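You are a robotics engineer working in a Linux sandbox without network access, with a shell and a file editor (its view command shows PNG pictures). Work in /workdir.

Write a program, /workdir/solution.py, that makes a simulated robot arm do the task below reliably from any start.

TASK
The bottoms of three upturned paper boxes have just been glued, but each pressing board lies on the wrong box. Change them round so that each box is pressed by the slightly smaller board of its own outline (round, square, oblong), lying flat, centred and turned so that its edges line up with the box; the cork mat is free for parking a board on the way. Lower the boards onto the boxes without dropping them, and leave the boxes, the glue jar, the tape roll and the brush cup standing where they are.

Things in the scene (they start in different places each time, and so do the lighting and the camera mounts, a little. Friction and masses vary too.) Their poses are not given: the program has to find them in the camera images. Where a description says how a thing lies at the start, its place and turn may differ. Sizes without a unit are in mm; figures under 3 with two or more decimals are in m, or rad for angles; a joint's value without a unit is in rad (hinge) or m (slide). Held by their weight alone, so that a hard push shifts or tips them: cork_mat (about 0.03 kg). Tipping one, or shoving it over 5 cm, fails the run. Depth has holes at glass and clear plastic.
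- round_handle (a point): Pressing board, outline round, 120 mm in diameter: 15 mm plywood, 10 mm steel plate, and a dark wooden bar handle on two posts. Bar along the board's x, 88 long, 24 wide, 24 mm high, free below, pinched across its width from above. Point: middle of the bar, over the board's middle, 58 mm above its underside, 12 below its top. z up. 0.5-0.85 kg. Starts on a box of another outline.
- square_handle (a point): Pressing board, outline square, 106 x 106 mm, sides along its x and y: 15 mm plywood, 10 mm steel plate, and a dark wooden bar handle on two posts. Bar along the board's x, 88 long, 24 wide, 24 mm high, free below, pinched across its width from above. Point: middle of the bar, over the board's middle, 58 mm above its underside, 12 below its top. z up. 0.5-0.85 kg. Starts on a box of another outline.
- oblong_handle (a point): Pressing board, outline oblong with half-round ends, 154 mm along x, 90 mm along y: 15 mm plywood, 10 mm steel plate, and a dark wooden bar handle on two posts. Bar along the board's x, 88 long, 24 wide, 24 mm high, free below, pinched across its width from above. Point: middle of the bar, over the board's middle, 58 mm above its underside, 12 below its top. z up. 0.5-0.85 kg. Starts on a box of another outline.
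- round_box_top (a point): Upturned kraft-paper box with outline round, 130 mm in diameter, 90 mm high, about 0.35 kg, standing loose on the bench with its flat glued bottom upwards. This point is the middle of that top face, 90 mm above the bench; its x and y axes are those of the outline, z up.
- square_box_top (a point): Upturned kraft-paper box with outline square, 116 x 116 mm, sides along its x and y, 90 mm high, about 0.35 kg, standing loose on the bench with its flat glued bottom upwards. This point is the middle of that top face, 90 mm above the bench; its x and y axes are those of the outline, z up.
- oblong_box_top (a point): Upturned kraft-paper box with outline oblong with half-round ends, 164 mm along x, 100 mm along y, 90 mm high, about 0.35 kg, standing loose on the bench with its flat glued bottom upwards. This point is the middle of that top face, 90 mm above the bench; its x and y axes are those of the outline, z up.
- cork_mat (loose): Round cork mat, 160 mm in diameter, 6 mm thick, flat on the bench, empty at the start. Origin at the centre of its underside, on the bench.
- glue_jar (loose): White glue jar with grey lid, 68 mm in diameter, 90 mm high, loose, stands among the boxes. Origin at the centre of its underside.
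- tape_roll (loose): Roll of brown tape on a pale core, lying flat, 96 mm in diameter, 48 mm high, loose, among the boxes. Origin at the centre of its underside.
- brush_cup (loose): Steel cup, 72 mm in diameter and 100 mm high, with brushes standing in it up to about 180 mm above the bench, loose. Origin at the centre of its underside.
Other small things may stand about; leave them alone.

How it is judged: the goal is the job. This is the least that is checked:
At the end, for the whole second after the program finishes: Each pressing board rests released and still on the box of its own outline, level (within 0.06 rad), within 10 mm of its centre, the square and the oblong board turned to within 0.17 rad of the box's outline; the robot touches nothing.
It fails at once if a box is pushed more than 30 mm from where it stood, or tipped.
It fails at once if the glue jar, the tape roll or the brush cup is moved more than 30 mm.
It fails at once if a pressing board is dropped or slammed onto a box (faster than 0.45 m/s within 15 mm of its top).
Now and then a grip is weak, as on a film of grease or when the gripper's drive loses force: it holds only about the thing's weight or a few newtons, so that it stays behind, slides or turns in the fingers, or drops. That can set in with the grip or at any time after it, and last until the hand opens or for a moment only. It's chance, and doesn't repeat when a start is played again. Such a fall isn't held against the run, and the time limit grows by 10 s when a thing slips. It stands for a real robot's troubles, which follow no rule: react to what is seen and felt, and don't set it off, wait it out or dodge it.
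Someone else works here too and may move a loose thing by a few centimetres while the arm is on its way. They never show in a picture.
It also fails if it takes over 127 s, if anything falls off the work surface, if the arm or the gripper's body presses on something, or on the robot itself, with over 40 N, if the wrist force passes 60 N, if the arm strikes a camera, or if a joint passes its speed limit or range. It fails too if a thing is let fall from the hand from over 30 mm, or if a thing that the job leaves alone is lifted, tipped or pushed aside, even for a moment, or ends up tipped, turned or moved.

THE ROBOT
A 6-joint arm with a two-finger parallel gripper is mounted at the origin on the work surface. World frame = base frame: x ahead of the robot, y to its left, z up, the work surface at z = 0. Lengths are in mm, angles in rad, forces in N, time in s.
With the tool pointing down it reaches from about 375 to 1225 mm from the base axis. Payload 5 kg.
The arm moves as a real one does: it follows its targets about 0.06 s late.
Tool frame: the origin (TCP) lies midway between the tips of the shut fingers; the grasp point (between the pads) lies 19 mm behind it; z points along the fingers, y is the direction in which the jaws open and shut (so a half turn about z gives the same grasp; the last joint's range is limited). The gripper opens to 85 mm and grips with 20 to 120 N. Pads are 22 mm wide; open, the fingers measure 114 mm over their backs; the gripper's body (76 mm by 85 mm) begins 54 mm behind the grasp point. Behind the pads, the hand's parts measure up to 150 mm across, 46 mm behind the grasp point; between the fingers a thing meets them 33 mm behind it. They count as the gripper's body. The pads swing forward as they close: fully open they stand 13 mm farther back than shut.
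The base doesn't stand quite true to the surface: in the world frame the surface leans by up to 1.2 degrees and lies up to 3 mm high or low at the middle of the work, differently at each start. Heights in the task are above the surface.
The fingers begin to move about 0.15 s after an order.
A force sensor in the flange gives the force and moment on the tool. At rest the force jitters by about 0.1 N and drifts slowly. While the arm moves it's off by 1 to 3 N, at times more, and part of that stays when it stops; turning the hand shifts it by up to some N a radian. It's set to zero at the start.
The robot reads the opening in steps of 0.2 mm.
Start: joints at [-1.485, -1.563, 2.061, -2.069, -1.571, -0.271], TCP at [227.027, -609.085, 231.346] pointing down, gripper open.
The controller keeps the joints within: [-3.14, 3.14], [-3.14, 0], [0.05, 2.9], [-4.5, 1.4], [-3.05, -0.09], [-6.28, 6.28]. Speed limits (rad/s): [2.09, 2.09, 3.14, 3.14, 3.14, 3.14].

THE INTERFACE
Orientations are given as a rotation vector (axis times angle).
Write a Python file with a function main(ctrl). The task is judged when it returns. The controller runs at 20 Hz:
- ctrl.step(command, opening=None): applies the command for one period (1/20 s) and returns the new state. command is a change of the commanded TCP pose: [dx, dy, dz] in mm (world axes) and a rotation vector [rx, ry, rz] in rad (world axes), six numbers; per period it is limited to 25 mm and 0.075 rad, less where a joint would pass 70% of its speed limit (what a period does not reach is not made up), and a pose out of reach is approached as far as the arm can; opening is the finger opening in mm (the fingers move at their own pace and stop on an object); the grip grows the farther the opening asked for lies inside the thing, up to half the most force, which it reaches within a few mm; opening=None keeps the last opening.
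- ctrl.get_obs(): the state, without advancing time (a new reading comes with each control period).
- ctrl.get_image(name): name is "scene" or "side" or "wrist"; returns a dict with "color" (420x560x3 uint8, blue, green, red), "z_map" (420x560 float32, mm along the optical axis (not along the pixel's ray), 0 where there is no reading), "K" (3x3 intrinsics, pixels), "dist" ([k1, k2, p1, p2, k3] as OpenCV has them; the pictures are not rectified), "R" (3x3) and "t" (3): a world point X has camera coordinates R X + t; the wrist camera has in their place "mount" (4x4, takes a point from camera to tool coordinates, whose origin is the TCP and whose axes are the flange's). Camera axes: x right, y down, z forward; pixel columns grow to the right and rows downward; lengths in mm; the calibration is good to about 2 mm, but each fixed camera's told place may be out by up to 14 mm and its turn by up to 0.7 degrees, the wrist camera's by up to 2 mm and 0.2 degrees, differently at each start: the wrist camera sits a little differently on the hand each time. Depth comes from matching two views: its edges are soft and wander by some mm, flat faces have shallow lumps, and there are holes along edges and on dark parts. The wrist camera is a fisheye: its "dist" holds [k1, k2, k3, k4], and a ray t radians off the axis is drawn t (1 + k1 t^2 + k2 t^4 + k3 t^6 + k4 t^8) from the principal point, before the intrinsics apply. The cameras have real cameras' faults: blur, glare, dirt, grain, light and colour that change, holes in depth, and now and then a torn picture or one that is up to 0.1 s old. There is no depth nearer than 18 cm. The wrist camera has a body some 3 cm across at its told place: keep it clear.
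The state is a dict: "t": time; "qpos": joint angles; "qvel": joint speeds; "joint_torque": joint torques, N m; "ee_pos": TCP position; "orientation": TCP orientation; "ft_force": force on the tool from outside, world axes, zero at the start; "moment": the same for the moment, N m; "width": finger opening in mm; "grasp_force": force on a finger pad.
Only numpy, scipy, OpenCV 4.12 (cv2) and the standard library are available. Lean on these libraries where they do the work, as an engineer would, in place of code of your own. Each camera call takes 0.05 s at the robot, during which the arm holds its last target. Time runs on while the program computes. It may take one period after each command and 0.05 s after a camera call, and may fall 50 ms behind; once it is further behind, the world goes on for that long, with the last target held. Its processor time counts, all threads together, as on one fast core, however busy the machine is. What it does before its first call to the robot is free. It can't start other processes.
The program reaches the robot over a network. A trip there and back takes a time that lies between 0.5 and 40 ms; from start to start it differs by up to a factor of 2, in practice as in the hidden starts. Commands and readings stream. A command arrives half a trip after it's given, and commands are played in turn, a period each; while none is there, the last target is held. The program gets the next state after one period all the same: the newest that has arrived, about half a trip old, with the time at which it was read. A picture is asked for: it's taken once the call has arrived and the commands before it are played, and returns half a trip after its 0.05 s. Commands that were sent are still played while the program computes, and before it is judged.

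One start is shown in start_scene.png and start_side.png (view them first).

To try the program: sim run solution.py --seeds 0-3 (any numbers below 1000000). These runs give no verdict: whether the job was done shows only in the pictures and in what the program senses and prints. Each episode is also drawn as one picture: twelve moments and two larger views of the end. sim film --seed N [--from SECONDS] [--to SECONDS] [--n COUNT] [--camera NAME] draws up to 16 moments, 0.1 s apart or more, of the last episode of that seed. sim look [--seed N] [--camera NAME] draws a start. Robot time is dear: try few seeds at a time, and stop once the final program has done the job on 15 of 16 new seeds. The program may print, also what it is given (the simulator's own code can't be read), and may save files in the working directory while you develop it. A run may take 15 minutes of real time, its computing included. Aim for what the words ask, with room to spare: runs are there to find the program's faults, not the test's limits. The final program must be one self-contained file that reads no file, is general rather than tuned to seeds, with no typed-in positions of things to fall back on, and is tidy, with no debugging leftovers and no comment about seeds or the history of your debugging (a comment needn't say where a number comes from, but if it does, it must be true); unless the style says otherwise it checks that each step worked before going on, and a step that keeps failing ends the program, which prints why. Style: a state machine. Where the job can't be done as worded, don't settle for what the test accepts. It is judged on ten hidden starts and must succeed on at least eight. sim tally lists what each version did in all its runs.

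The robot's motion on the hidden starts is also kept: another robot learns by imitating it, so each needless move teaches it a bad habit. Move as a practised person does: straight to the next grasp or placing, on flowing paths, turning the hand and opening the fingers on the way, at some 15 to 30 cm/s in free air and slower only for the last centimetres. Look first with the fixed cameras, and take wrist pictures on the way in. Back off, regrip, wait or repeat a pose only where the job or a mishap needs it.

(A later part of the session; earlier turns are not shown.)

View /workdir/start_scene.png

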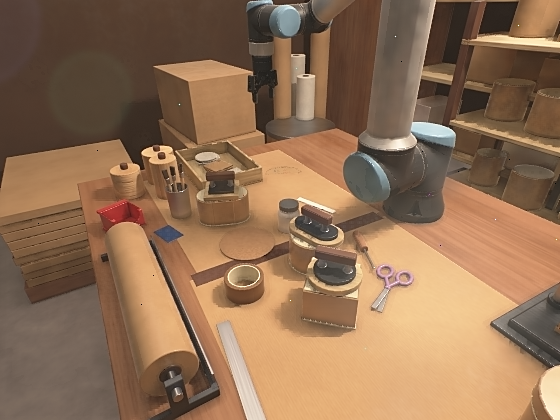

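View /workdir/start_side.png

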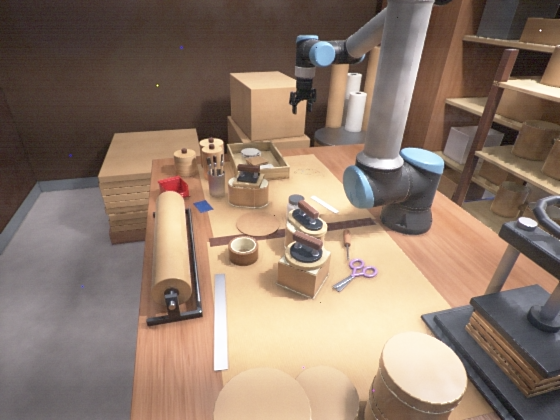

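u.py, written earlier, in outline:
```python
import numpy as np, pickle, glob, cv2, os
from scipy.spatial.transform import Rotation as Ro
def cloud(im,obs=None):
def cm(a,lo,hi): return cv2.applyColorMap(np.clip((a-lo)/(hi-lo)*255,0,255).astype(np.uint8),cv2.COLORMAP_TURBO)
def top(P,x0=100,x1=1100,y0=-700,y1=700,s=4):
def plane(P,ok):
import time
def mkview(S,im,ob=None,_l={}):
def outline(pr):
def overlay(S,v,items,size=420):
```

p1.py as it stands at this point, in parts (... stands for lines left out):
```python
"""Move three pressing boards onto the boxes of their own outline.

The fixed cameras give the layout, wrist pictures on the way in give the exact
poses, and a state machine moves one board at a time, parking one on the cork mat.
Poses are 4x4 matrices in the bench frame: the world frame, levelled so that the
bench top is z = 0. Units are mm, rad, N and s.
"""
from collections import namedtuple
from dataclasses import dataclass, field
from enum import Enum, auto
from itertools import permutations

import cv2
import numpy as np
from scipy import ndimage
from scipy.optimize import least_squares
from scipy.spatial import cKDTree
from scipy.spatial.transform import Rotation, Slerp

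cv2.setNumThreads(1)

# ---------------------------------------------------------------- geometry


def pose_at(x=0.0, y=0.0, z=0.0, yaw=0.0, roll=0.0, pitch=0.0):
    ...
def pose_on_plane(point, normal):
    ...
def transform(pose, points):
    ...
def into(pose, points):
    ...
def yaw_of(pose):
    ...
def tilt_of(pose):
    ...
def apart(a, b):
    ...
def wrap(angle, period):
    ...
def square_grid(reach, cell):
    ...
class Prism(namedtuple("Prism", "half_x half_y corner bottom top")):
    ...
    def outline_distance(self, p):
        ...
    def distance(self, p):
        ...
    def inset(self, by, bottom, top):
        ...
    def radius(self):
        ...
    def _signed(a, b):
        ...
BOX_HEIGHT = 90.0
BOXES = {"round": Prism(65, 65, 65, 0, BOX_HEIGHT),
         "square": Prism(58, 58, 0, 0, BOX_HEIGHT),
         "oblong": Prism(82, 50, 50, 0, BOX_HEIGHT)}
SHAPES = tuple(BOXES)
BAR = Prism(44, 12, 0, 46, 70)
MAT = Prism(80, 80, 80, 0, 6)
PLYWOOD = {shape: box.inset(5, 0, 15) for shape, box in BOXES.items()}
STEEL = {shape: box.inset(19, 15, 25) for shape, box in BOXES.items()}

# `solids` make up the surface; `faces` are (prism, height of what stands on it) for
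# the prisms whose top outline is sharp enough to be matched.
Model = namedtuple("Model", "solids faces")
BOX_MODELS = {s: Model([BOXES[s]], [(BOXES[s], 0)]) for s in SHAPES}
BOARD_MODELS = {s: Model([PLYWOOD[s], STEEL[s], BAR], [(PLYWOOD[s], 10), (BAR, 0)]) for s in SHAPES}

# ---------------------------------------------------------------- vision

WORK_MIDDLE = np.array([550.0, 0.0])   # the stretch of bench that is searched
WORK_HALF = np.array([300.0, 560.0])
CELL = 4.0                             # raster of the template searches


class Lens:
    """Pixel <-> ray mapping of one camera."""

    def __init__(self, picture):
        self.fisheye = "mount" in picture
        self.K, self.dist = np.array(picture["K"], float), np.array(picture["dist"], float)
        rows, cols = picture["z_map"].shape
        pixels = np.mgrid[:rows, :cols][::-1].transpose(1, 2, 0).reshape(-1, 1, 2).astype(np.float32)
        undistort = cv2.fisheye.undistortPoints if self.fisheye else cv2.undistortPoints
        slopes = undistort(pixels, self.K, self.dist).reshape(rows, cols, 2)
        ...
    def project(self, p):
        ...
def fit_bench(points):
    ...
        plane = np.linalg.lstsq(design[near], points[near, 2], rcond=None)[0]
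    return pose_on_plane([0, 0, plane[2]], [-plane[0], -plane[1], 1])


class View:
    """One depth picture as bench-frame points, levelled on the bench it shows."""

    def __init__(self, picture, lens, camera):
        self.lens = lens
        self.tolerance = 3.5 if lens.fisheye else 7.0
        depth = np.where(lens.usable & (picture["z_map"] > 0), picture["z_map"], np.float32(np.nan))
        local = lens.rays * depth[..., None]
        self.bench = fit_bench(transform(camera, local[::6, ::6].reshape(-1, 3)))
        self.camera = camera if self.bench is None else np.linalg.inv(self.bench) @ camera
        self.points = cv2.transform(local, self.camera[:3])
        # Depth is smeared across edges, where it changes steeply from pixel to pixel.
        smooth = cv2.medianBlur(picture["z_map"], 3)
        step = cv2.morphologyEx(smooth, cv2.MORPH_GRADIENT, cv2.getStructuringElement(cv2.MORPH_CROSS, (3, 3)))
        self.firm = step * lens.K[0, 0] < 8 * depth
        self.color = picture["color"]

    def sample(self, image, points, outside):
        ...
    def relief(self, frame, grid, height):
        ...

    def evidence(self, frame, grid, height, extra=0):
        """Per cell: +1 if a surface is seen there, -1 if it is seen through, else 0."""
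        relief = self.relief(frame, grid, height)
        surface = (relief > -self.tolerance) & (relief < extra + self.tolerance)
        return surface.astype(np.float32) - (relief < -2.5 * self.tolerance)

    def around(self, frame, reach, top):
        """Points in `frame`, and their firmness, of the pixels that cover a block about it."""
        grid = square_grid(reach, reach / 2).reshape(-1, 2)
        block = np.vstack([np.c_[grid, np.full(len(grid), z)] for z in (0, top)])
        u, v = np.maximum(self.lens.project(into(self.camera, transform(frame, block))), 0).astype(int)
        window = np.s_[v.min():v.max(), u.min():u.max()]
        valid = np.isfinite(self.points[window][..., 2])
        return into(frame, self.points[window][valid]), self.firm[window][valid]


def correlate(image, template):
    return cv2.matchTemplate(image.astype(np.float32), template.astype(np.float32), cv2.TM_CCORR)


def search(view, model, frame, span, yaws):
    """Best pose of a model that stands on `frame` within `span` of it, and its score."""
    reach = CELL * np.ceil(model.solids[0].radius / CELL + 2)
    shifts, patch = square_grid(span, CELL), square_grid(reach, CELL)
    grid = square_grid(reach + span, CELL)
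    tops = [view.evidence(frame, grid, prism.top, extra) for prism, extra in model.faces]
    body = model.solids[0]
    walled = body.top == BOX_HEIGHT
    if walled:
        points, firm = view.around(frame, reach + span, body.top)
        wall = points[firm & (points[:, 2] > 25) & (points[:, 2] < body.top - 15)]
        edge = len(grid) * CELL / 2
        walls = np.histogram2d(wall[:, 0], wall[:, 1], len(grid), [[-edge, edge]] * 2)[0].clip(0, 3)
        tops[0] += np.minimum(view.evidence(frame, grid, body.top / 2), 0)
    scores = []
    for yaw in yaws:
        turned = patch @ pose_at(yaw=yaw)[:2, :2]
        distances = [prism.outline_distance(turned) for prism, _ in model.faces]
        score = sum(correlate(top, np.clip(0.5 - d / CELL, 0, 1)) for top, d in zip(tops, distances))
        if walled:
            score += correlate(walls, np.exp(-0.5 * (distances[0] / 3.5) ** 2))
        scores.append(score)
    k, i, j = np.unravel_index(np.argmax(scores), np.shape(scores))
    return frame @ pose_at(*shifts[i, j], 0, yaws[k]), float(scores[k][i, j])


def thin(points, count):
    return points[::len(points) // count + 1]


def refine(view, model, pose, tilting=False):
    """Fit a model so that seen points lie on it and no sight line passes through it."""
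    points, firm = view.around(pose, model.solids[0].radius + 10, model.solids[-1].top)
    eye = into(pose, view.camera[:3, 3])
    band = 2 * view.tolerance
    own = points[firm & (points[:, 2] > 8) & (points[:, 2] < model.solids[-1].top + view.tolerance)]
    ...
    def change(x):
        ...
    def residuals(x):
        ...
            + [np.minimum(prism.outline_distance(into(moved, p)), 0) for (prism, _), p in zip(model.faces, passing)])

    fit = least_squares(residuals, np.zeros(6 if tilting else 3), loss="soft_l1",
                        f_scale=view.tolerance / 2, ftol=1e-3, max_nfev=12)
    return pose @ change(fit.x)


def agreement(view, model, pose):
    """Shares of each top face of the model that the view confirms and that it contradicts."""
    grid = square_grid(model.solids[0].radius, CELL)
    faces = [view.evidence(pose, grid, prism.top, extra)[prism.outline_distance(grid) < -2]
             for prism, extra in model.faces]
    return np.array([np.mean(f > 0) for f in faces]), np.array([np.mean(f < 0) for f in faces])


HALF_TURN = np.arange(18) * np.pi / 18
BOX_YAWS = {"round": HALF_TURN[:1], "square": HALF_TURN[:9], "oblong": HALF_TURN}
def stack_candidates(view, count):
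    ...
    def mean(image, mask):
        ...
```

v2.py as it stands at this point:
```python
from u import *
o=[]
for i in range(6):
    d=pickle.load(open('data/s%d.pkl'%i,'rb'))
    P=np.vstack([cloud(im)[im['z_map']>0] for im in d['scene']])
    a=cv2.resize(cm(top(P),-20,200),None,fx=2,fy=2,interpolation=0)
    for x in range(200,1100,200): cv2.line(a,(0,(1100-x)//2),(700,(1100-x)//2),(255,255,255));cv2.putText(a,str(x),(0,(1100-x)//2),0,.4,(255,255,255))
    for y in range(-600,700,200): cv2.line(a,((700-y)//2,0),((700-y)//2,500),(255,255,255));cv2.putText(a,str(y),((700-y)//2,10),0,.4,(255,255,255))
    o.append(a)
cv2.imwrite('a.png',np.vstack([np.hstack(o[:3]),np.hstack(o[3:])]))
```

```bash
cd /workdir; python3 - <<'E'
s=open('p1.py').read()
s=s[:s.index('def agreement(')]
s=s.replace('''def thin(points, count):
    return points[::len(points) // count + 1]


''','')
s=s.replace('''        scores.append(score)
''','''        # Where the view leaves a choice, the pose nearest to `frame` wins.
        scores.append(score - 0.2 * np.linalg.norm(shifts, axis=2) - 10 * abs(yaw))
''')
s=s.replace('from collections import namedtuple','from collections import Counter, deque, namedtuple').replace('from itertools import permutations','from itertools import permutations, product')
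s=s.replace('from scipy.spatial import cKDTree\n','').replace('import Rotation, Slerp','import Rotation').replace('from scipy.optimize','from scipy.interpolate import PchipInterpolator\nfrom scipy.optimize')
s=s.replace('''    def __init__(self, picture, lens, camera):
        self.lens = lens
''','''    def __init__(self, picture, lens, camera, staleness=np.eye(4)):
        self.lens = lens
        self.staleness = staleness   # how things seem displaced if the picture is an old one
''').replace('''        self.color = picture["color"]
''','')
s+='''Sighting = namedtuple("Sighting", "pose information rim conflict")


def assess(view, model, pose):
    """How much of the model's rim the view confirms at `pose`, how well that pins
    (x, y, LEVER * yaw) down, and how many raster cells speak against it."""
    grid = square_grid(model.solids[0].radius + 12, CELL)
    information, rims, conflict = 1e-4 * np.eye(3), [], 0
    for prism, extra in model.faces:
        evidence, distance = view.evidence(pose, grid, prism.top, extra), prism.outline_distance(grid)
        rim = (distance > -8) & (distance <= -2)
        seen = rim & (evidence > 0)
        nx, ny = np.gradient(distance, CELL)
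        rows = np.dstack([nx, ny, (grid[..., 0] * ny - grid[..., 1] * nx) / LEVER])[seen]
        information += rows.T @ rows / 8.0 ** 2
        rims.append(seen.sum() / rim.sum())
        conflict += np.sum(evidence[distance < -4] < 0) + np.sum(evidence[(distance > 5) & (distance < 12)] > 0)
    return Sighting(pose, information, rims[0], conflict)


def flat_patches(points, count):
    """Frames on the largest flat patches among `points`."""
    random = np.random.default_rng(0)
    for _ in range(count):
        best = np.zeros(len(points), bool)
        for start in points[random.permutation(len(points))[:60]]:
            offsets = points - start
            reach = np.linalg.norm(offsets, axis=1)
            if np.sum(reach < 12) > 8:
                flat = (np.abs(offsets @ normal_of(offsets[reach < 12])) < 2) & (reach < 90)
                best = max(best, flat, key=np.sum)
        if best.sum() < 30:
            return
        yield pose_on_plane(points[best].mean(0), normal_of(points[best]))
        points = points[~best]


def normal_of(points):
    normal = np.linalg.eigh(np.cov(points.T))[1][:, 0]
    return normal if normal[2] > 0 else -normal


def stack_candidates(view):
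    """Places where something like a bar stands over a board at box height, best first."""
    frame = pose_at(z=BOX_HEIGHT)
    board = view.evidence(frame, MAP, PLYWOOD["round"].top, 10)
    bar = view.evidence(frame, MAP, BAR.top - 12, 10) > 0
    score = ring_mean(board, 0, 52).clip(0) * (ring_mean(bar, 0, 40) - ring_mean(bar, 60, 90))
    for _ in range(5):
        place = MAP.reshape(-1, 2)[score.argmax()]
        if score.max() > 0.02:
            yield place
        score[np.linalg.norm(MAP - place, axis=2) < 100] = 0


def ring_mean(image, inner, outer):
    """Mean of a bench map over a ring about each cell."""
    radius = np.linalg.norm(square_grid(outer, MAP_CELL), axis=2)
    ring = ((radius >= inner) & (radius < outer)).astype(np.float32)
    return cv2.filter2D(image.astype(np.float32), -1, ring / ring.sum(), borderType=cv2.BORDER_CONSTANT)


def widen(image, radius):
    """Maximum of a bench map over a disc about each cell."""
    disc = np.linalg.norm(square_grid(radius, MAP_CELL), axis=2) <= radius
    return cv2.dilate(image.astype(np.float32), disc.astype(np.uint8))


def map_index(points):
    index = np.rint((points[..., :2] - MAP[0, 0]) / MAP_CELL).astype(int)
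    return tuple(np.clip(index, 0, np.array(MAP.shape[:2]) - 1).T)


# ---------------------------------------------------------------- what is known of the scene


class Failure(Exception):
    """The job cannot be finished."""


@dataclass(eq=False)
class Thing:
    """A box or a board."""
    models: dict
    pose: np.ndarray
    shape: str = None
    votes: np.ndarray = field(default_factory=lambda: np.zeros(len(SHAPES)))
    shape_checked: bool = False
    covariance: np.ndarray = field(default_factory=lambda: np.diag([15.0, 15.0, 5.0]) ** 2)
    placed: bool = False

    @property
    def model(self):
        return self.models[self.shape]

    def vote(self, view, weight):
        self.votes += [weight * search(view, self.models[s], self.pose, 36)[1] for s in SHAPES]

    def sight(self, view):
        pose, _ = search(view, self.model, self.pose, 56)
        return assess(view, self.model, refine(view, self.model, pose))

    def offset(self, pose):
        turn = wrap(yaw_of(pose) - yaw_of(self.pose), self.model.symmetry)
        return np.r_[pose[:2, 3] - self.pose[:2, 3], LEVER * turn]

    def update(self, view, sighting):
        """Kalman update from a wrist sighting. Returns whether it confirmed or found the thing."""
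        if sighting.rim < 0.04 or sighting.conflict > 10 + 40 * sighting.rim:
            return False
        stale = view.staleness @ self.pose
        stale = np.r_[stale[:2, 3] - self.pose[:2, 3], LEVER * yaw_of(view.staleness)]
        calibration = 0.006 * np.linalg.norm(view.camera[:3, 3] - self.pose[:3, 3])
        noise = (np.linalg.inv(sighting.information) + np.diag([calibration, calibration, 0.5]) ** 2
                 + 0.2 * np.outer(stale, stale))
        offset, weight = self.offset(sighting.pose), np.linalg.inv(self.covariance + noise)
        if offset @ weight @ offset < 12:
            gain = self.covariance @ weight
            dx, dy, turn = gain @ offset
            self.pose = pose_at(dx, dy) @ self.pose @ pose_at(yaw=turn / LEVER)
            self.covariance = self.covariance - gain @ self.covariance + 0.3 * np.eye(3)
            return True
        if sighting.rim < 0.25:
            return False
        self.pose, self.covariance = sighting.pose, noise   # it has been moved
        return True


class Scene:
    """Boxes, boards, mat and clutter, first from the fixed cameras' views."""

    def __init__(self, views):
        self.boxes, self.boards = zip(*self.find_stacks(views))
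        self.classify()
        for box, board in zip(self.boxes, self.boards):
            box.pose = refine(views[0], box.model, search(views[0], box.model, box.pose, 36)[0])
            board.pose = search(views[0], board.model, pose_at(*box.pose[:2, 3], BOX_HEIGHT), 12)[0]
        self.benches = []
        self.clutter = np.zeros(MAP.shape[:2], np.float32)
        self.cork = sum(self.cork_evidence(view) for view in views)
        for view in views:
            self.map_clutter(view)
        self.mat = self.locate_mat()

    @staticmethod
    def find_stacks(views):
        stacks = []
        for place in [place for view in views for place in stack_candidates(view)]:
            if all(apart(box.pose, pose_at(*place)) > 100 for box, _ in stacks):
                stacks.append((Thing(BOX_MODELS, pose_at(*place)), Thing(BOARD_MODELS, pose_at(*place, BOX_HEIGHT))))
                for thing, view in product(stacks[-1], views):
                    thing.vote(view, 1)
        if len(stacks) < len(SHAPES):
            raise Retry("the fixed cameras do not show three boxes with boards")
        return sorted(stacks, key=lambda stack: -sum(thing.votes.max() for thing in stack))[:len(SHAPES)]

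    def classify(self):
        """Deal out the outlines so that no board started on its own box."""
        things = self.boxes + self.boards
        deals = [a + b for a, b in product(permutations(range(len(SHAPES))), repeat=2) if np.not_equal(a, b).all()]
        best = max(deals, key=lambda deal: sum(thing.votes[i] for thing, i in zip(things, deal)))
        for thing, i in zip(things, best):
            thing.shape = SHAPES[i]

    def track(self, thing, view):
        """Update a thing from a wrist view; returns the sighting, or None if it is not made out."""
        if not thing.shape_checked and view.covers(thing.pose, thing.model.solids[0]) > 0.7:
            thing.vote(view, 3)
            thing.shape_checked = True
            self.classify()
        sighting = thing.sight(view)
        return sighting if thing.update(view, sighting) else None

    def note_bench(self, view):
        """Keep the bench height a wrist view shows, unless an old picture may have falsified it."""
        place = pose_at(*view.camera[:2, 3])
        surprise = abs((view.bench @ place - self.to_world(place))[2, 3])
        if abs((view.staleness @ place)[2, 3]) < 1.5 or surprise < 2.5 or not self.benches:
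            self.benches.append((place, view.bench))

    def to_world(self, pose):
        """A bench-frame pose in the world, going by the nearest measurement of the bench."""
        if not self.benches:
            return pose
        return min(self.benches, key=lambda entry: apart(entry[0], pose))[1] @ pose

    @staticmethod
    def cork_evidence(view):
        """Bench map: positive where the surface is as high as the mat, negative where it is bare."""
        relief = view.relief(np.eye(4), MAP, MAT.top / 2)
        hidden = (widen(np.abs(relief) > 2 * view.tolerance, 10) > 0) | np.isnan(relief)
        distance = np.hypot(np.linalg.norm(MAP - view.camera[:2, 3], axis=2), view.camera[2, 3])
        weight = np.minimum((900 / distance) ** 2, 3 if view.lens.fisheye else 1)
        return np.where(hidden, 0, weight * np.clip(relief / (MAT.top / 2), -1, 1))

    def locate_mat(self):
        score = ring_mean(self.cork, 0, MAT.radius) - 0.4 * ring_mean(self.cork, MAT.radius, MAT.radius + 20)
        taken = np.maximum(self.clutter.clip(0, 50), self.heights_of(self.boxes)) > 30
        score -= 5 * ring_mean(taken, 0, MAT.radius - 25)
        return pose_at(*MAP.reshape(-1, 2)[score.argmax()])

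    def track_mat(self, view):
        """Update the mat from a wrist view; returns whether the view shows it."""
        evidence = self.cork_evidence(view)
        self.cork = np.where(evidence != 0, evidence, self.cork.clip(-1, 1))
        self.mat = self.locate_mat()
        inside = evidence[MAT.outline_distance(MAP - self.mat[:2, 3]) < 0]
        return np.mean(inside > 0) > 0.04 + 3 * np.mean(inside < 0)

    def map_clutter(self, view):
        """Add whatever stands on the bench, besides boxes and boards, to the height map."""
        stride = 3 if view.lens.fisheye else 1
        points, firm = view.points[::stride, ::stride], view.firm[::stride, ::stride]
        keep = (points[..., 2] > 20) & (points[..., 2] < BRUSH_HEIGHT + 20)
        points, firm = points[keep], firm[keep]
        keep = (np.abs(points[:, :2] - WORK_MIDDLE) < WORK_HALF).all(1) & (np.hypot(*points[:, :2].T) > BASE_RADIUS)
        for thing in self.boxes + self.boards:
            keep &= np.hypot(*(points[:, :2] - thing.pose[:2, 3]).T) > 110
        solid, high = np.zeros((2, *MAP.shape[:2]), np.float32)
        np.maximum.at(solid, map_index(points[keep & firm]), points[keep & firm, 2])
        high[map_index(points[keep & (points[:, 2] > 125)])] = 1
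        # The brushes are too thin for firm depth: any reading high above a solid thing stands for them.
        brushes = widen(high * (widen(solid, 15) > 70), 25)
        self.clutter = np.maximum.reduce([self.clutter, solid, BRUSH_HEIGHT * brushes])

    @staticmethod
    def heights_of(things):
        heights = np.zeros(MAP.shape[:2], np.float32)
        grid = square_grid(90, CELL)
        for thing in things:
            for prism in thing.model.solids:
                face = grid[prism.outline_distance(grid) < 0]
                face = transform(thing.pose, np.c_[face, np.full(len(face), prism.top)])
                np.maximum.at(heights, map_index(face), face[:, 2])
        return heights

    def heights(self, without=None):
        return np.maximum(self.clutter, self.heights_of(t for t in self.boxes + self.boards if t is not without))

    def find_fallen(self, board, view, near):
        """Look for a board that may lie at any height and slant; returns whether it was found."""
        points = view.points[::2, ::2][view.firm[::2, ::2]]
        points = points[(np.hypot(*(points[:, :2] - near).T) < 300) & (points[:, 2] > 10)]
        points = points[np.abs(points[:, 2] - widen(self.heights(board), 10)[map_index(points)]) > 6]
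        guesses = [search(view, board.model, patch @ pose_at(z=-prism.top), 48)
                   for patch in flat_patches(points, 6) for prism in board.model.solids]
        for guess, _ in sorted(guesses, key=lambda guess: -guess[1])[:3]:
            pose = refine(view, board.model, refine(view, board.model, guess, tilting=True), tilting=True)
            sighting = assess(view, board.model, pose)
            if sighting.rim > 0.4 and sighting.conflict < 40:
                board.pose = pose if tilt_of(pose) > 0.03 else pose_at(*pose[:3, 3], yaw_of(pose))
                board.covariance = 3.0 ** 2 * np.eye(3)
                return True
        return False

    def box_for(self, board):
        return next(box for box in self.boxes if box.shape == board.shape)

    def is_free(self, place, board):
        return all(other is board or apart(other.pose, place) > 90 for other in self.boards)


# ---------------------------------------------------------------- motion

PERIOD = 0.05
SPEED = 280.0            # across, in free air
CLIMB_SPEED = 220.0
TURN_SPEED = 1.3
TOUCH_SPEED = 6.0        # for the last millimetres of a set-down
RAMP = 9                 # periods to get up to speed
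INNER_REACH = 400.0
OPEN, SHUT = 60.0, 10.0
FLIP = pose_at(roll=np.pi)   # tool frame <-> hand frame, whose z points up like a board's


class Retry(Exception):
    """A step did not work; the job is taken up again from the present state."""


class Slipped(Exception):
    """The board has left the fingers."""


def hand_pose(c):
    """The pose for hand coordinates c: x, y, z, yaw, and the lean about x and y."""
    return pose_at(*c[:3], 0, *c[4:]) @ pose_at(yaw=c[3])


def hand_coordinates(pose, near_yaw):
    lean = pose_on_plane(pose[:3, 3], pose[:3, 2])
    yaw = near_yaw + wrap(yaw_of(np.linalg.inv(lean) @ pose) - near_yaw, 2 * np.pi)
    return np.r_[pose[:3, 3], yaw, Rotation.from_matrix(lean[:3, :3]).as_rotvec()[:2]]


def profile(duration, ramp=RAMP):
    """Share of a move made in each period: `duration` at full speed, eased at both ends."""
    shares = np.convolve(np.ones(max(int(np.ceil(duration / PERIOD)), 1)), np.hanning(ramp + 2)[1:-1])
    return shares / shares.sum()


UP = np.eye(6)[2]


class Arm:
    """Plays a plan of per-period steps, to which overlapping moves can be added at any time."""

    def __init__(self, ctrl):
        self.ctrl = ctrl
        self.track = deque(maxlen=12)      # (time, measured hand coordinates)
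        self.forces = deque(maxlen=30)
        self.lenses = {}
        self.read(ctrl.get_obs())
        self.target = self.measured.copy()
        self.plan = np.zeros((0, 6))
        self.opening = None
        self.holding = False

    def read(self, state):
        self.state = state
        roll, pitch, yaw = state["orientation"]
        pose = pose_at(*state["ee_pos"], yaw, roll, pitch) @ FLIP
        if not self.track or state["t"] > self.track[-1][0]:
            self.track.append((state["t"], hand_coordinates(pose, self.measured[3] if self.track else 0)))
            self.forces.append(np.array(state["ft_force"]))

    @property
    def measured(self):
        return self.track[-1][1]

    @property
    def path(self):
        return self.target + np.cumsum(self.plan, axis=0)

    @property
    def goal(self):
        return self.target + self.plan.sum(0)

    def add(self, steps, delay=0):
        self.plan = np.pad(self.plan, ((0, max(delay + len(steps) - len(self.plan), 0)), (0, 0)))
        self.plan[delay:delay + len(steps)] += steps

    def brake(self):
        self.plan = np.outer([0.75, 0.45, 0.15], self.plan[:1].sum(0))

    def tick(self):
        before = hand_pose(self.target)
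        self.target, self.plan = self.target + self.plan[:1].sum(0), self.plan[1:]
        after = hand_pose(self.target)
        turn = Rotation.from_matrix(after[:3, :3] @ before[:3, :3].T).as_rotvec()
        self.read(self.ctrl.step(np.r_[after[:3, 3] - before[:3, 3], turn], self.opening))
        if self.holding and self.state["width"] < 2 * BAR.half_y - 5:
            raise Slipped("the board slipped out of the fingers")

    def run(self, leaving=0):
        """Play the plan until `leaving` periods are left; back off if the hand bumps into something."""
        while len(self.plan) > leaving:
            self.tick()
            if np.linalg.norm(self.forces[-1] - np.median(self.forces, axis=0)) > 28:
                self.plan = np.outer([0.6, 0.3, 0.1], self.track[-3][1] - self.target)
                for _ in range(6):
                    self.tick()
                raise Retry("the hand bumped into something")

    def wait(self, condition, periods):
        for _ in range(periods):
            self.tick()
            if condition(self.state):
                return True
        return False

    def look(self, name):
        for _ in range(3):
            picture = self.ctrl.get_image(name)
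            self.read(self.ctrl.get_obs())
            if name not in self.lenses:
                self.lenses[name] = Lens(picture)
            view = View(picture, self.lenses[name], *self.camera_pose(picture))
            if view.bench is not None:
                return view
        raise Failure(f"the {name} camera does not show the bench")

    def camera_pose(self, picture):
        """The camera's world pose for the picture just taken, and its motion in the 0.1 s before."""
        if "mount" not in picture:
            return np.linalg.inv(np.r_[np.c_[picture["R"], picture["t"]], [[0, 0, 0, 1]]]), np.eye(4)
        times, coordinates = zip(*self.track)
        moments = np.maximum(times[-1] - PERIOD - np.array([0, 0.1]), times[0])
        now, before = (hand_pose(c) @ FLIP @ picture["mount"] for c in PchipInterpolator(times, coordinates)(moments))
        return now, now @ np.linalg.inv(before)

    def plan_arc(self, goal, floor, lift, entry):
        """Up, across and down to `goal` in one flowing move that stays above floor(xy),
        leaves straight up for `lift` and arrives straight down for `entry`."""
        start = self.goal
        change = (goal - start) * (1 - UP)
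        distance, turn = np.linalg.norm(change[:2]), np.linalg.norm(change[3:])
        done = np.cumsum(profile(max(distance / SPEED, turn / TURN_SPEED)))
        across = start + np.outer(done, change)
        # Bow outwards where the straight line passes too near the base.
        radius, bow = np.hypot(*across[:, :2].T), np.sin(np.pi * done)
        lack = min(INNER_REACH, radius[0], radius[-1]) - radius
        across[:, :2] *= 1 + (bow * max(np.max(lack / np.maximum(bow, 0.2)), 0) / radius)[:, None]

        funnel = 10 * (distance + 80 * turn)
        need = np.minimum.reduce([floor(across[:, :2]), start[2] + lift + funnel * done,
                                  goal[2] + entry + funnel * (1 - done)])
        top = max(need.max(), start[2], goal[2] + entry + min(15, distance / 10))
        up, down = ((top - z) * profile((top - z) / CLIMB_SPEED) for z in (start[2], goal[2]))

        def lead(z, climb, heights):
            """Periods by which a climb from z must start early to stay above `heights`."""
            reached = np.searchsorted(z + np.cumsum(climb), heights - 0.5)
            return max(np.max(reached - np.arange(len(heights))), 0)

        first = lead(start[2], up, need)
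        last = lead(goal[2], down, np.maximum(need, goal[2] + entry)[::-1])
        self.add(np.outer(up, UP))
        self.add(np.diff(across, axis=0, prepend=[start]), first)
        self.add(np.outer(-down, UP), max(first + len(done) + last - len(down), len(up) - 2))

    def periods_below(self, z):
        """How many periods at the end of the plan lie below height z."""
        return int(np.sum(np.maximum.accumulate(self.path[::-1, 2]) < z))


# ---------------------------------------------------------------- the job

GRASP_HEIGHT = 39.0      # fingertips above a held board's underside
LOOK_HEIGHT = 100.0      # hand above a grasp when the whole board is in the wrist camera's depth range
HAND_RADIUS = 60.0
SIDE_MARGIN, TOP_MARGIN = 30.0, 30.0
MAX_SETBACKS = 4
TIME_LIMIT = 120.0


class State(Enum):
    SURVEY = auto()
    CHOOSE = auto()
    REACH = auto()
    GRIP = auto()
    CARRY = auto()
    INSPECT = auto()
    LOWER = auto()
    RELEASE = auto()
    RECOVER = auto()
    WITHDRAW = auto()
    DONE = auto()


class Job:
    """The state machine: each state is the method of its name and returns the next state."""

    def __init__(self, ctrl):
        self.arm = Arm(ctrl)
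        self.scene = None
        self.board = None        # the board being moved
        self.box = None          # where it goes; None for the mat
        self.hang = GRASP_HEIGHT  # how far its underside is below the fingertips
        self.unchecked = None    # a board just set on its box, to be looked at while leaving
        self.mount = None        # the wrist camera in the hand frame
        self.blind = None        # its pixels that get no depth
        self.setbacks = Counter()

    def run(self):
        state = State.SURVEY
        while state is not State.DONE:
            if self.arm.state["t"] > TIME_LIMIT:
                raise Failure(f"out of time in {state.name}")
            try:
                state = getattr(self, state.name.lower())()
            except (Retry, Slipped) as setback:
                state = self.after_setback(state, setback)

    def after_setback(self, state, setback):
        print(f"{self.arm.state['t']:.1f} s, {state.name}: {setback}")
        self.arm.brake()
        self.setbacks[state, self.board] += 1
        if self.setbacks[state, self.board] > MAX_SETBACKS:
            raise Failure(f"{state.name} keeps failing: {setback}")
        if isinstance(setback, Slipped):
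            self.arm.holding, self.arm.opening = False, OPEN
            self.board.pose = pose_at(*self.arm.measured[:2], BOX_HEIGHT)
            return State.RECOVER
        if state in (State.SURVEY, State.RECOVER, State.RELEASE):
            return state
        return State.INSPECT if self.arm.holding else State.CHOOSE

    # ---- states

    def survey(self):
        self.scene = Scene([self.arm.look("scene"), self.arm.look("side")])
        view = self.arm.look("wrist")
        self.mount = np.linalg.inv(hand_pose(self.arm.measured)) @ view.bench @ view.camera
        self.blind = cv2.morphologyEx(np.isnan(view.points[..., 2]).astype(np.uint8), cv2.MORPH_OPEN, np.ones((15, 15)))
        return State.CHOOSE

    def choose(self):
        scene = self.scene
        waiting = [board for board in scene.boards if not board.placed]
        ready = [board for board in waiting if scene.is_free(scene.box_for(board).pose, board)]
        if not waiting:
            return State.WITHDRAW
        if ready:
            self.board = min(ready, key=lambda board: apart(board.pose, hand_pose(self.arm.goal)))
        else:
            self.board = min(waiting, key=self.tour_length)
        return State.REACH

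    def reach(self):
        arm, scene, board = self.arm, self.scene, self.board
        arm.opening = OPEN
        # A slanting board is approached along its own axis, from a stand-off.
        slanting = tilt_of(board.pose) > 0.1
        standoff = pose_at(z=45 if slanting else 0)
        entry = LOOK_HEIGHT - standoff[2, 3]
        grasp = self.handiest([board.pose @ pose_at(z=GRASP_HEIGHT, yaw=yaw) for yaw in (0, np.pi)])

        def goal():
            flipped = board.pose[:3, 0] @ grasp[:3, 0] < 0
            return board.pose @ pose_at(z=GRASP_HEIGHT, yaw=np.pi * flipped)

        self.travel(goal() @ standoff, entry)
        self.check_placement()
        if not board.shape_checked and self.run_to_view(board.pose, board.model.solids[0], 110):
            self.look_around(lambda: self.steer(goal() @ standoff, entry))
        arm.run(leaving=arm.periods_below(arm.goal[2] + entry))
        if not self.look_around(lambda: self.steer(goal() @ standoff, entry), must_see=True):
            raise Retry(f"the {board.shape} board is not where it was")
        arm.run(leaving=RAMP // 2 if slanting else 0)
        if slanting:
            arm.add(np.outer(profile(0.6), self.coordinates(goal()) - arm.goal))
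            arm.run()
        return State.GRIP

    def grip(self):
        arm, scene, board = self.arm, self.scene, self.board
        self.box = scene.box_for(board)
        if not scene.is_free(self.box.pose, board):
            self.box = None
            if not scene.is_free(scene.mat, board):
                raise Retry(f"there is no free place for the {board.shape} board")
        arm.opening = SHUT
        gripped = arm.wait(lambda state: state["grasp_force"] > 35 and abs(state["width"] - 2 * BAR.half_y) < 3, 16)
        arrived = np.linalg.norm((arm.measured - arm.target)[:3]) < 3
        if not (gripped and arrived):
            self.open_fingers()
            arm.target = arm.measured.copy()
            raise Retry("no firm grip on the handle" if arrived else "the hand did not reach the handle")
        arm.holding, self.hang = True, GRASP_HEIGHT
        return State.CARRY

    def carry(self):
        arm, box = self.arm, self.box
        entry = 35.0 if box else 70.0
        symmetry = box.model.symmetry if box else ANY_TURN
        yaw = yaw_of(box.pose) if symmetry > ANY_TURN else arm.goal[3]
        turns = np.arange(0, 2 * np.pi, max(symmetry, np.pi / 6))
        yaw = yaw_of(self.handiest([self.set_down_pose(yaw + turn) for turn in turns]))
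        self.travel(self.set_down_pose(yaw), entry)
        if self.run_to_view(*self.support(), 50):
            self.look_at_support()
            self.steer(self.set_down_pose(yaw), entry)
        arm.run(leaving=arm.periods_below(arm.goal[2] + entry))
        if not self.look_at_support():
            raise Retry("the place to set the board on is not where it was")
        self.steer(self.set_down_pose(yaw), entry)
        arm.run(leaving=arm.periods_below(arm.goal[2] + 35))
        return State.LOWER

    def inspect(self):
        """Hold the board aside, so that it does not hide the place it is to go."""
        yaw = self.arm.goal[3] + self.setbacks[State.INSPECT, self.board] * 0.5
        aside = self.set_down_pose(yaw) @ pose_at(x=-110, z=70)
        aside[2, 3] = max(aside[2, 3], self.clear_heights()[map_index(aside[:2, 3])])
        self.travel(aside, 0)
        self.settle()
        if not self.look_at_support():
            raise Retry("cannot find the place to set the board on")
        return State.CARRY

    def lower(self):
        """Ease the board down until its weight is felt to rest on the support."""
        arm = self.arm
        contact, step = arm.goal[2], -arm.plan[:1, 2].sum()
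        arm.plan[:, 2] = 0
        hanging, resting = np.median(arm.forces, axis=0)[2], 0
        while resting < 3:
            gap, load = arm.target[2] - contact, arm.forces[-1][2] - hanging
            if gap < -10:
                raise Retry("the board met nothing to rest on")
            if load > (3.5 if gap < 8 else 10):
                resting, step = resting + 1, -0.15 if load > 12 else 0.0
            else:
                resting, step = 0, max(min(step + 2, 5 * (gap - 2.5) * PERIOD), TOUCH_SPEED * PERIOD)
            arm.add(np.outer([-step], UP))
            arm.tick()
        return State.RELEASE

    def release(self):
        board = self.board
        self.arm.holding = False
        self.open_fingers()
        place, prism = self.support()
        board.pose = pose_at(*place[:2, 3], prism.top, self.arm.target[3])
        board.covariance = 3.0 ** 2 * np.eye(3)
        board.placed = self.box is not None
        self.unchecked = board if board.placed else None
        return State.CHOOSE

    def recover(self):
        """Find a board that has slipped, looking from farther off each time."""
        tries = self.setbacks[State.RECOVER, self.board]
        near = self.board.pose[:2, 3]
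        height = BOX_HEIGHT + GRASP_HEIGHT + LOOK_HEIGHT + 40 * min(tries, 2)
        yaw = self.arm.goal[3] + (np.pi / 2 if tries > 1 else 0)
        self.travel(pose_at(*near, height, yaw) @ pose_at(x=-80 if tries else 0), 0)
        self.settle()
        view = self.arm.look("wrist")
        if not self.scene.find_fallen(self.board, view, near):
            raise Retry(f"cannot find the {self.board.shape} board lying handle up")
        self.track_others(view)
        return State.CHOOSE

    def withdraw(self):
        self.arm.add(np.outer(profile(LOOK_HEIGHT / CLIMB_SPEED), LOOK_HEIGHT * UP))
        self.arm.run()
        self.check_placement()
        return State.DONE if all(board.placed for board in self.scene.boards) else State.CHOOSE

    # ---- moving

    def coordinates(self, pose):
        return hand_coordinates(self.scene.to_world(pose), self.arm.goal[3])

    def support(self):
        return (self.box.pose, self.box.model.solids[0]) if self.box else (self.scene.mat, MAT)

    def set_down_pose(self, yaw):
        """The hand pose nearest to `yaw` that centres and lines up the held board on its support."""
        place, prism = self.support()
        if self.box:
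            yaw += wrap(yaw_of(place) - yaw, self.box.model.symmetry)
        return pose_at(*place[:2, 3], prism.top + self.hang, yaw)

    def handiest(self, poses):
        """The hand pose with the least turning that keeps camera and knuckles clear of tall things."""
        heights = self.scene.heights(without=self.board)
        zones = [widen(heights, margin) for margin in (25, 55)]
        parts = np.array([self.mount[:3, 3] - [0, 0, 30], [0, 55, 55], [0, -55, 55]])

        def cost(pose):
            goal, points = self.coordinates(pose), transform(pose, parts)
            crowded = sum(np.sum(zone[map_index(points)] > points[:, 2]) for zone in zones)
            wound_up = abs(goal[3] - np.arctan2(goal[1], goal[0])) > 4.7
            return abs(goal[3] - self.arm.goal[3]) + 2 * crowded + 20 * wound_up

        return min(poses, key=cost)

    def clear_heights(self):
        """Bench map of the fingertip height at which the hand and its load pass over everything."""
        if self.arm.holding:
            radius = self.board.model.solids[0].radius
            return widen(self.scene.heights(without=self.board), radius + SIDE_MARGIN) + self.hang + TOP_MARGIN
        return widen(self.scene.heights(), HAND_RADIUS + SIDE_MARGIN) + TOP_MARGIN

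    def travel(self, pose, entry):
        clear = self.clear_heights()
        bench = self.scene.to_world(pose) @ np.linalg.inv(pose)
        self.arm.plan_arc(self.coordinates(pose), lambda xy: transform(bench, np.c_[xy, clear[map_index(xy)]])[:, 2],
                          25, entry)

    def steer(self, pose, entry):
        """Bend the move under way towards a corrected goal; start afresh if it is too late for that."""
        arm = self.arm
        change = self.coordinates(pose) - arm.goal
        spare = len(arm.plan) - arm.periods_below(arm.goal[2] + entry / 2)
        if np.linalg.norm(change[:3]) + LEVER * abs(change[3]) < max(12, 4 * spare):
            arm.add(np.outer(profile(0, np.clip(spare, 6, 14)), change))
        else:
            arm.brake()
            self.travel(pose, entry / 2)
            arm.run(leaving=arm.periods_below(arm.goal[2] + entry / 2))

    def settle(self):
        self.arm.add(np.zeros((3, 6)), len(self.arm.plan))
        self.arm.run()

    def open_fingers(self):
        self.arm.opening = OPEN
        if not self.arm.wait(lambda state: state["width"] > 2 * BAR.half_y + 4 and state["grasp_force"] < 2, 20):
            raise Retry("the fingers do not open")

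    # ---- looking on the way

    def run_to_view(self, place, prism, ahead):
        """Run on to the last good view of a prism's top, at least `ahead` before the goal.
        Returns False, without moving, if the planned path has none."""
        arm = self.arm
        grid = square_grid(prism.radius, 12)
        face = grid[np.abs(prism.outline_distance(grid)) < 6]
        face = transform(self.scene.to_world(place), np.c_[face, np.full(len(face), prism.top)])
        path, eye, shares = arm.path, self.mount[:3, 3], {}
        left = np.hypot(*(path - arm.goal)[:, :2].T)
        for i in np.flatnonzero((left > ahead) & (left < 280)):
            points = into(hand_pose(path[i]), face)
            local = into(self.mount, points)
            u, v = arm.lenses["wrist"].project(local)
            clear = (ndimage.map_coordinates(self.blind, [v, u], order=0, cval=1) == 0) & (local[:, 2] > NEAREST_DEPTH)
            if arm.holding:
                crossing = eye + (points - eye) * (-self.hang - eye[2]) / (points[:, 2:] - eye[2])
                clear &= self.board.model.solids[0].outline_distance(crossing) > 8
            shares[i] = clear.mean()
        good = [i for i, share in shares.items() if share > max(0.45, max(shares.values()) - 0.15)]
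        if good:
            arm.run(leaving=len(path) - 1 - good[-1])
        return bool(good)

    def look_around(self, react, must_see=False):
        """Wrist picture with the hand empty: place the wanted board, react, then take in the rest."""
        view = self.arm.look("wrist")
        self.scene.note_bench(view)
        sighting = self.scene.track(self.board, view)
        if must_see and not (sighting and sighting.rim > 0.3):
            return False
        react()
        self.track_others(view)
        return True

    def track_others(self, view):
        """Update all else that a view shows, a piece each period, so that the arm moves on meanwhile."""
        arm, scene = self.arm, self.scene
        for thing in scene.boxes + scene.boards:
            if thing is not self.board and view.covers(thing.pose, thing.model.solids[0]) > 0.6:
                arm.run(leaving=max(len(arm.plan) - 2, 0))
                scene.track(thing, view)
        arm.run(leaving=max(len(arm.plan) - 1, 0))
        scene.map_clutter(view)
        if scene.is_free(scene.mat, None):
            scene.track_mat(view)

    def look_at_support(self):
        """Wrist picture with a board in hand; returns whether it shows the place the board is to go."""
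        view = self.arm.look("wrist")
        self.scene.note_bench(view)
        self.measure_hang(view)
        return bool(self.scene.track(self.box, view)) if self.box else self.scene.track_mat(view)

    def measure_hang(self, view):
        """See from the plywood beside the fingers whether the board has slid down in them."""
        plywood, steel, _ = self.board.model.solids
        hand = view.camera @ np.linalg.inv(self.mount)
        points, firm = view.around(hand @ pose_at(z=-GRASP_HEIGHT), plywood.radius, plywood.top)
        rim = firm & (plywood.outline_distance(points) < -3) & (steel.outline_distance(points) > 5)
        slide = plywood.top - points[rim, 2]
        slide = slide[(slide > -5) & (slide < 30)]
        if len(slide) > 20 and np.median(slide) > 3:
            self.hang = GRASP_HEIGHT + np.median(slide)

    def check_placement(self):
        """On the way up from a board just set on its box, see whether the two line up."""
        arm, board, self.unchecked = self.arm, self.unchecked, None
        if board is None:
            return
        height = self.scene.to_world(board.pose)[2, 3] + GRASP_HEIGHT + LOOK_HEIGHT - 10
        while len(arm.plan) and arm.target[2] < height:
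            arm.run(leaving=len(arm.plan) - 1)
        view, box = arm.look("wrist"), self.scene.box_for(board)
        top, under = board.sight(view), box.sight(view)
        shift = apart(top.pose, under.pose)
        turn = abs(wrap(yaw_of(top.pose) - yaw_of(under.pose), box.model.symmetry))
        board.placed = top.rim > 0.25 and shift < 6.5 and turn < 0.1
        print(f"{arm.state['t']:.1f} s: the {board.shape} board lies {shift:.1f} mm and {turn:.2f} rad off its box")
        if not board.placed:
            board.update(view, top)
            box.update(view, under)
            raise Retry(f"the {board.shape} board needs setting straight")


def main(ctrl):
    try:
        Job(ctrl).run()
        print("Done: each board lies on its own box.")
    except Failure as failure:
        print(f"Stopped: {failure}")
'''
s=s.replace('''Model = namedtuple("Model", "solids faces")
BOX_MODELS = {s: Model([BOXES[s]], [(BOXES[s], 0)]) for s in SHAPES}
BOARD_MODELS = {s: Model([PLYWOOD[s], STEEL[s], BAR], [(PLYWOOD[s], 10), (BAR, 0)]) for s in SHAPES}
''','''Model = namedtuple("Model", "solids faces symmetry")
ANY_TURN = 1e-6
SYMMETRY = {"round": ANY_TURN, "square": np.pi / 2, "oblong": np.pi}
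BOX_MODELS = {s: Model([BOXES[s]], [(BOXES[s], 0)], SYMMETRY[s]) for s in SHAPES}
BOARD_MODELS = {s: Model([PLYWOOD[s], STEEL[s], BAR], [(PLYWOOD[s], 10), (BAR, 0)], np.pi) for s in SHAPES}
BRUSH_HEIGHT = 180.0
LEVER = 50.0   # the radius at which a turn is weighed against a shift
''').replace("is sharp enough to be matched.","is sharp enough to be matched; a turn by `symmetry` changes nothing.")
s=s.replace('''template searches
''','''template searches
MAP_CELL = 6.0                         # raster of the bench maps
MAP = np.dstack(np.meshgrid(*(np.arange(m - h, m + h, MAP_CELL) for m, h in zip(WORK_MIDDLE, WORK_HALF)),
                            indexing="ij"))
BASE_RADIUS = 310.0                    # nearer to the base axis, what is seen is the robot itself
NEAREST_DEPTH = 190.0
''')
s=s.replace('def search(view, model, frame, span, yaws):','def search(view, model, frame, span):').replace('''    scores = []
''','''    yaws, scores = wrap(np.arange(0, model.symmetry, np.pi / 18), model.symmetry), []
''').replace('/ 50','/ LEVER')
s=s.replace('''    def around(self''','''    def covers(self, pose, prism):
        """The share of a prism's top for which the view has depth from close enough."""
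        if apart(self.camera, pose) > 350:
            return 0.0
        grid = square_grid(prism.radius, 2 * CELL)
        return np.isfinite(self.relief(pose, grid, prism.top))[prism.outline_distance(grid) < 0].mean()

    def around(self''')
open('solution.py','w').write(s)
E
cat > tail.py <<'E'

import pickle, time
_main=main
class Rec:
    def __init__(s,c): s.c=c;s.log=[];s.tag=None;s.last=None;s.state=''
    def get_obs(s): return s.c.get_obs()
    def step(s,c,o=None):
        r=s.c.step(c,o);s.log.append((s.state,np.array(c),o,r));return r
    def get_image(s,n):
        s.last=s.c.get_image(n)
        if s.tag is None: s.tag=int(s.last['t'][0]*1000)
        return s.last
def main(ctrl):
    np.set_printoptions(suppress=True,precision=2,linewidth=200)
    rec=Rec(ctrl);views=[];sights=[];txt=[];J=[]
    def P(*a): txt.append('%.2f '%J[0].arm.state['t']+' '.join(str(x) for x in a))
    def hook(cls,name,after=None,before=None):
        f=getattr(cls,name)
        def g(*a,**k):
            if before: before(*a)
            r=f(*a,**k)
            if after: after(r,*a)
            return r
        setattr(cls,name,g)
    xy=lambda p:np.r_[p[:3,3],yaw_of(p)]
    nm=lambda t:t.shape+(' box' if t.models is BOX_MODELS else ' board')
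    hook(Job,'run',before=lambda j:J.append(j))
    for st in State:
        if hasattr(Job,st.name.lower()):
            def b(j,st=st): rec.state=st.name;P('==',st.name,j.board.shape if j.board else '')
            hook(Job,st.name.lower(),before=b)
    def al(v,a,n):
        p=dict(rec.last);p['z_map']=(p['z_map']*16).clip(0,65535).astype(np.uint16)
        views.append((n,a.state['t'],rec.state,p,v.bench@v.camera,v.staleness,list(a.track)));P('look',len(views)-1,n,a.measured[:4],'benchz %.1f'%(v.bench@pose_at(*v.camera[:2,3]))[2,3],'stale',(v.staleness@v.camera-v.camera)[:3,3])
    hook(Arm,'look',al)
    def si(r,t,v): sights.append((len(views)-1,nm(t),r.pose,t.pose.copy(),t.placed));P('   sight',nm(t),xy(r.pose),'off',t.offset(r.pose),'rim %.2f conf %d'%(r.rim,r.conflict))
    hook(Thing,'sight',si)
    hook(Thing,'update',lambda r,t,v,s:P('      ->','MOVED' if t.pose is s.pose else r,xy(t.pose),np.sqrt(np.diag(t.covariance))))
    hook(Scene,'track_mat',lambda r,s,v:P('   mat',r,s.mat[:2,3]))
    hook(Scene,'find_fallen',lambda r,s,b,v,n:P('   fallen',r,xy(b.pose),tilt_of(b.pose)))
    hook(Scene,'__init__',lambda r,s,v:[P(nm(t),xy(t.pose),t.votes) for t in s.boxes+s.boards]+[P('mat',s.mat[:2,3])])
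    z=[0]
    hook(Job,'lower',lambda r,j:P('   touch gap %.1f hang %.1f'%(j.arm.measured[2]-z[0],j.hang),np.array(j.arm.forces)[-6:,2]),lambda j:z.__setitem__(0,j.arm.goal[2]))
    try: _main(rec)
    finally:
        print('TAG',rec.tag)
        end=[ctrl.get_image(n)['color'] for n in('scene','side')]
        pickle.dump(dict(log=rec.log,views=views,sights=sights,end=end,clutter=J[0].scene.clutter if J[0].scene else None),open('/workdir/data/r_%d.pkl'%rec.tag,'wb'))
        open('/workdir/data/r_%d.txt'%rec.tag,'w').write('\n'.join(txt)+'\n')
E
cat > go.sh <<'E'
#!/bin/bash
cd /workdir; cat solution.py tail.py $2 > dev.py; sim run dev.py --seeds $1 > out.txt; grep -v 'TAG\|printed:' out.txt | sed 's/(forces smoothed.*limit)//'
awk '/^seed .*:/{s=$2;sub(":","",s)} /TAG/{system("mv data/r_"$2".pkl data/e"s".pkl; mv data/r_"$2".txt data/e"s".txt")}' out.txt
E
chmod +x go.sh
cat > t4.py <<'E'
from u import *
import solution as S
o=[]
for s in range(6):
    f=pickle.load(open('data/s%d.pkl'%s,'rb'));t=time.time()
    sc=S.Scene([mkview(S,f[n][0]) for n in('scene','side')]);print(s,time.time()-t,sc.mat[:2,3])
    for a,b in zip(sc.boxes,sc.boards):print('  ',a.shape,b.shape,a.pose[:2,3],b.pose[:2,3],a.votes,b.votes)
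    o.append(cv2.resize(cm(sc.heights(),0,200),None,fx=3,fy=3,interpolation=0))
sheet(o,3,'a.png')
E
OMP_NUM_THREADS=1 python3 t4.py && ./go.sh 5 && cat data/e5.txt
```

View /workdir/a.png

```text
0 0.6111714839935303 [490. 136.]
   round oblong [588.89 -58.33] [588.89 -46.33] [614.13 511.14 531.28] [1104.35 1033.37 1224.76]
   oblong square [511.71 337.68] [515.71 341.68] [486.35 447.86 682.09] [1072.99 1097.51 1035.77]
   square round [ 409.37 -322.31] [ 413.37 -310.31] [560.74 618.18 512.57] [1074.4  1046.37 1003.62]
1 0.5857181549072266 [610. 364.]
   oblong square [ 571.15 -200.62] [ 567.15 -188.62] [569.27 490.25 682.26] [1083.93 1084.75 1023.25]
   round oblong [ 422.28 -302.25] [ 426.28 -294.25] [472.82 458.66 447.9 ] [1146.18 1100.27 1291.56]
   square round [511.19 109.19] [515.19 121.19] [365.56 498.93 303.9 ] [1134.74 1095.36  987.85]
2 0.5903279781341553 [ 436. -200.]
   round oblong [ 611.43 -107.38] [611.43 -95.38] [584.88 499.09 484.14] [1223.22 1174.87 1320.09]
   square round [542.47 168.76] [546.47 180.76] [486.75 742.05 464.7 ] [1158.29 1121.48  943.54]
   oblong square [461.52 396.08] [461.52 400.08] [460.94 343.34 682.15] [1079.16 1119.69  988.15]
3 0.5654847621917725 [ 484. -302.]
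   square round [425.7  140.91] [429.7  144.91] [602.89 824.18 560.97] [1144.91 1081.5   997.46]
   round oblong [ 619.56 -153.91] [ 623.56 -141.91] [611.56 499.25 478.17] [1003.84  968.38 1188.91]
   oblong square [509.59 386.64] [513.59 394.64] [387.65 294.55 611.01] [1076.21 1126.79 1022.26]
4 0.5675537586212158 [ 568. -200.]
   oblong square [539.71 407.33] [547.71 407.33] [470.36 433.36 713.06] [1098.39 1161.48  995.25]
   round oblong [ 415.31 -315.56] [ 415.31 -303.56] [590.1  515.02 560.06] [814.05 782.5  980.32]
   square round [423.67 149.79] [435.67 161.79] [373.15 502.83 312.57] [1004.79  960.12  864.83]
5 0.5584216117858887 [484.  82.]
   oblong square [ 440.11 -193.16] [ 444.11 -189.16] [668.05 660.63 783.43] [1105.7  1127.78 1075.22]
   square round [ 686.54 -181.44] [ 690.54 -169.44] [512.93 640.51 489.7 ] [1205.79 1152.34 1052.68]
   round oblong [518.88 381.39] [518.88 385.39] [510.14 324.08 339.22] [1026.82  984.44 1222.15]
seed 5: stopped at 1.07 s: the program stopped with an error, or used up its computing time (1.07 s, 0.66 s of it while the program computed)
  peaks : {'wrist_N': 0.03, 'joint_speed': 0.0}
    Traceback (most recent call last):
      File "/workdir/dev.py", line 1109, in main
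        try: _main(rec)
             ~~~~~^^^^^
      File "/workdir/dev.py", line 1062, in main
        Job(ctrl).run()
        ~~~~~~~~~~~~~^^
      File "/workdir/dev.py", line 1086, in g
        r=f(*a,**k)
      File "/workdir/dev.py", line 751, in run
        state = getattr(self, state.name.lower())()
      File "/workdir/dev.py", line 1086, in g
        r=f(*a,**k)
      File "/workdir/dev.py", line 787, in choose
        self.board = min(waiting, key=self.tour_length)
                                      ^^^^^^^^^^^^^^^^
    AttributeError: 'Job' object has no attribute 'tour_length'
1 run
0.00 == SURVEY 
0.07 look 0 scene [ 227.03 -609.08  231.34   -1.21] benchz 10.9 stale [0. 0. 0.]
0.15 look 1 side [ 227.02 -609.09  231.36   -1.21] benchz 12.6 stale [0. 0. 0.]
0.15 oblong box [ 440.11 -193.16    0.      0.2 ] [685.92 699.86 802.61]
0.15 square box [ 686.54 -181.44    0.      0.79] [525.04 650.47 480.15]
0.15 round box [518.88 381.39   0.    -0.12] [529.41 325.08 354.26]
0.15 square board [ 444.11 -189.16   90.      0.52] [1146.14 1150.85 1103.44]
0.15 round board [ 690.54 -169.44   90.     -0.87] [1282.46 1219.75 1121.92]
0.15 oblong board [518.88 385.39  90.     0.7 ] [1036.48  998.91 1209.96]
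0.15 mat [484.  82.]
0.89 look 2 wrist [ 227.04 -609.07  231.33   -1.21] benchz -12.8 stale [ 0.    0.01 -0.01]
0.89 == CHOOSE
```

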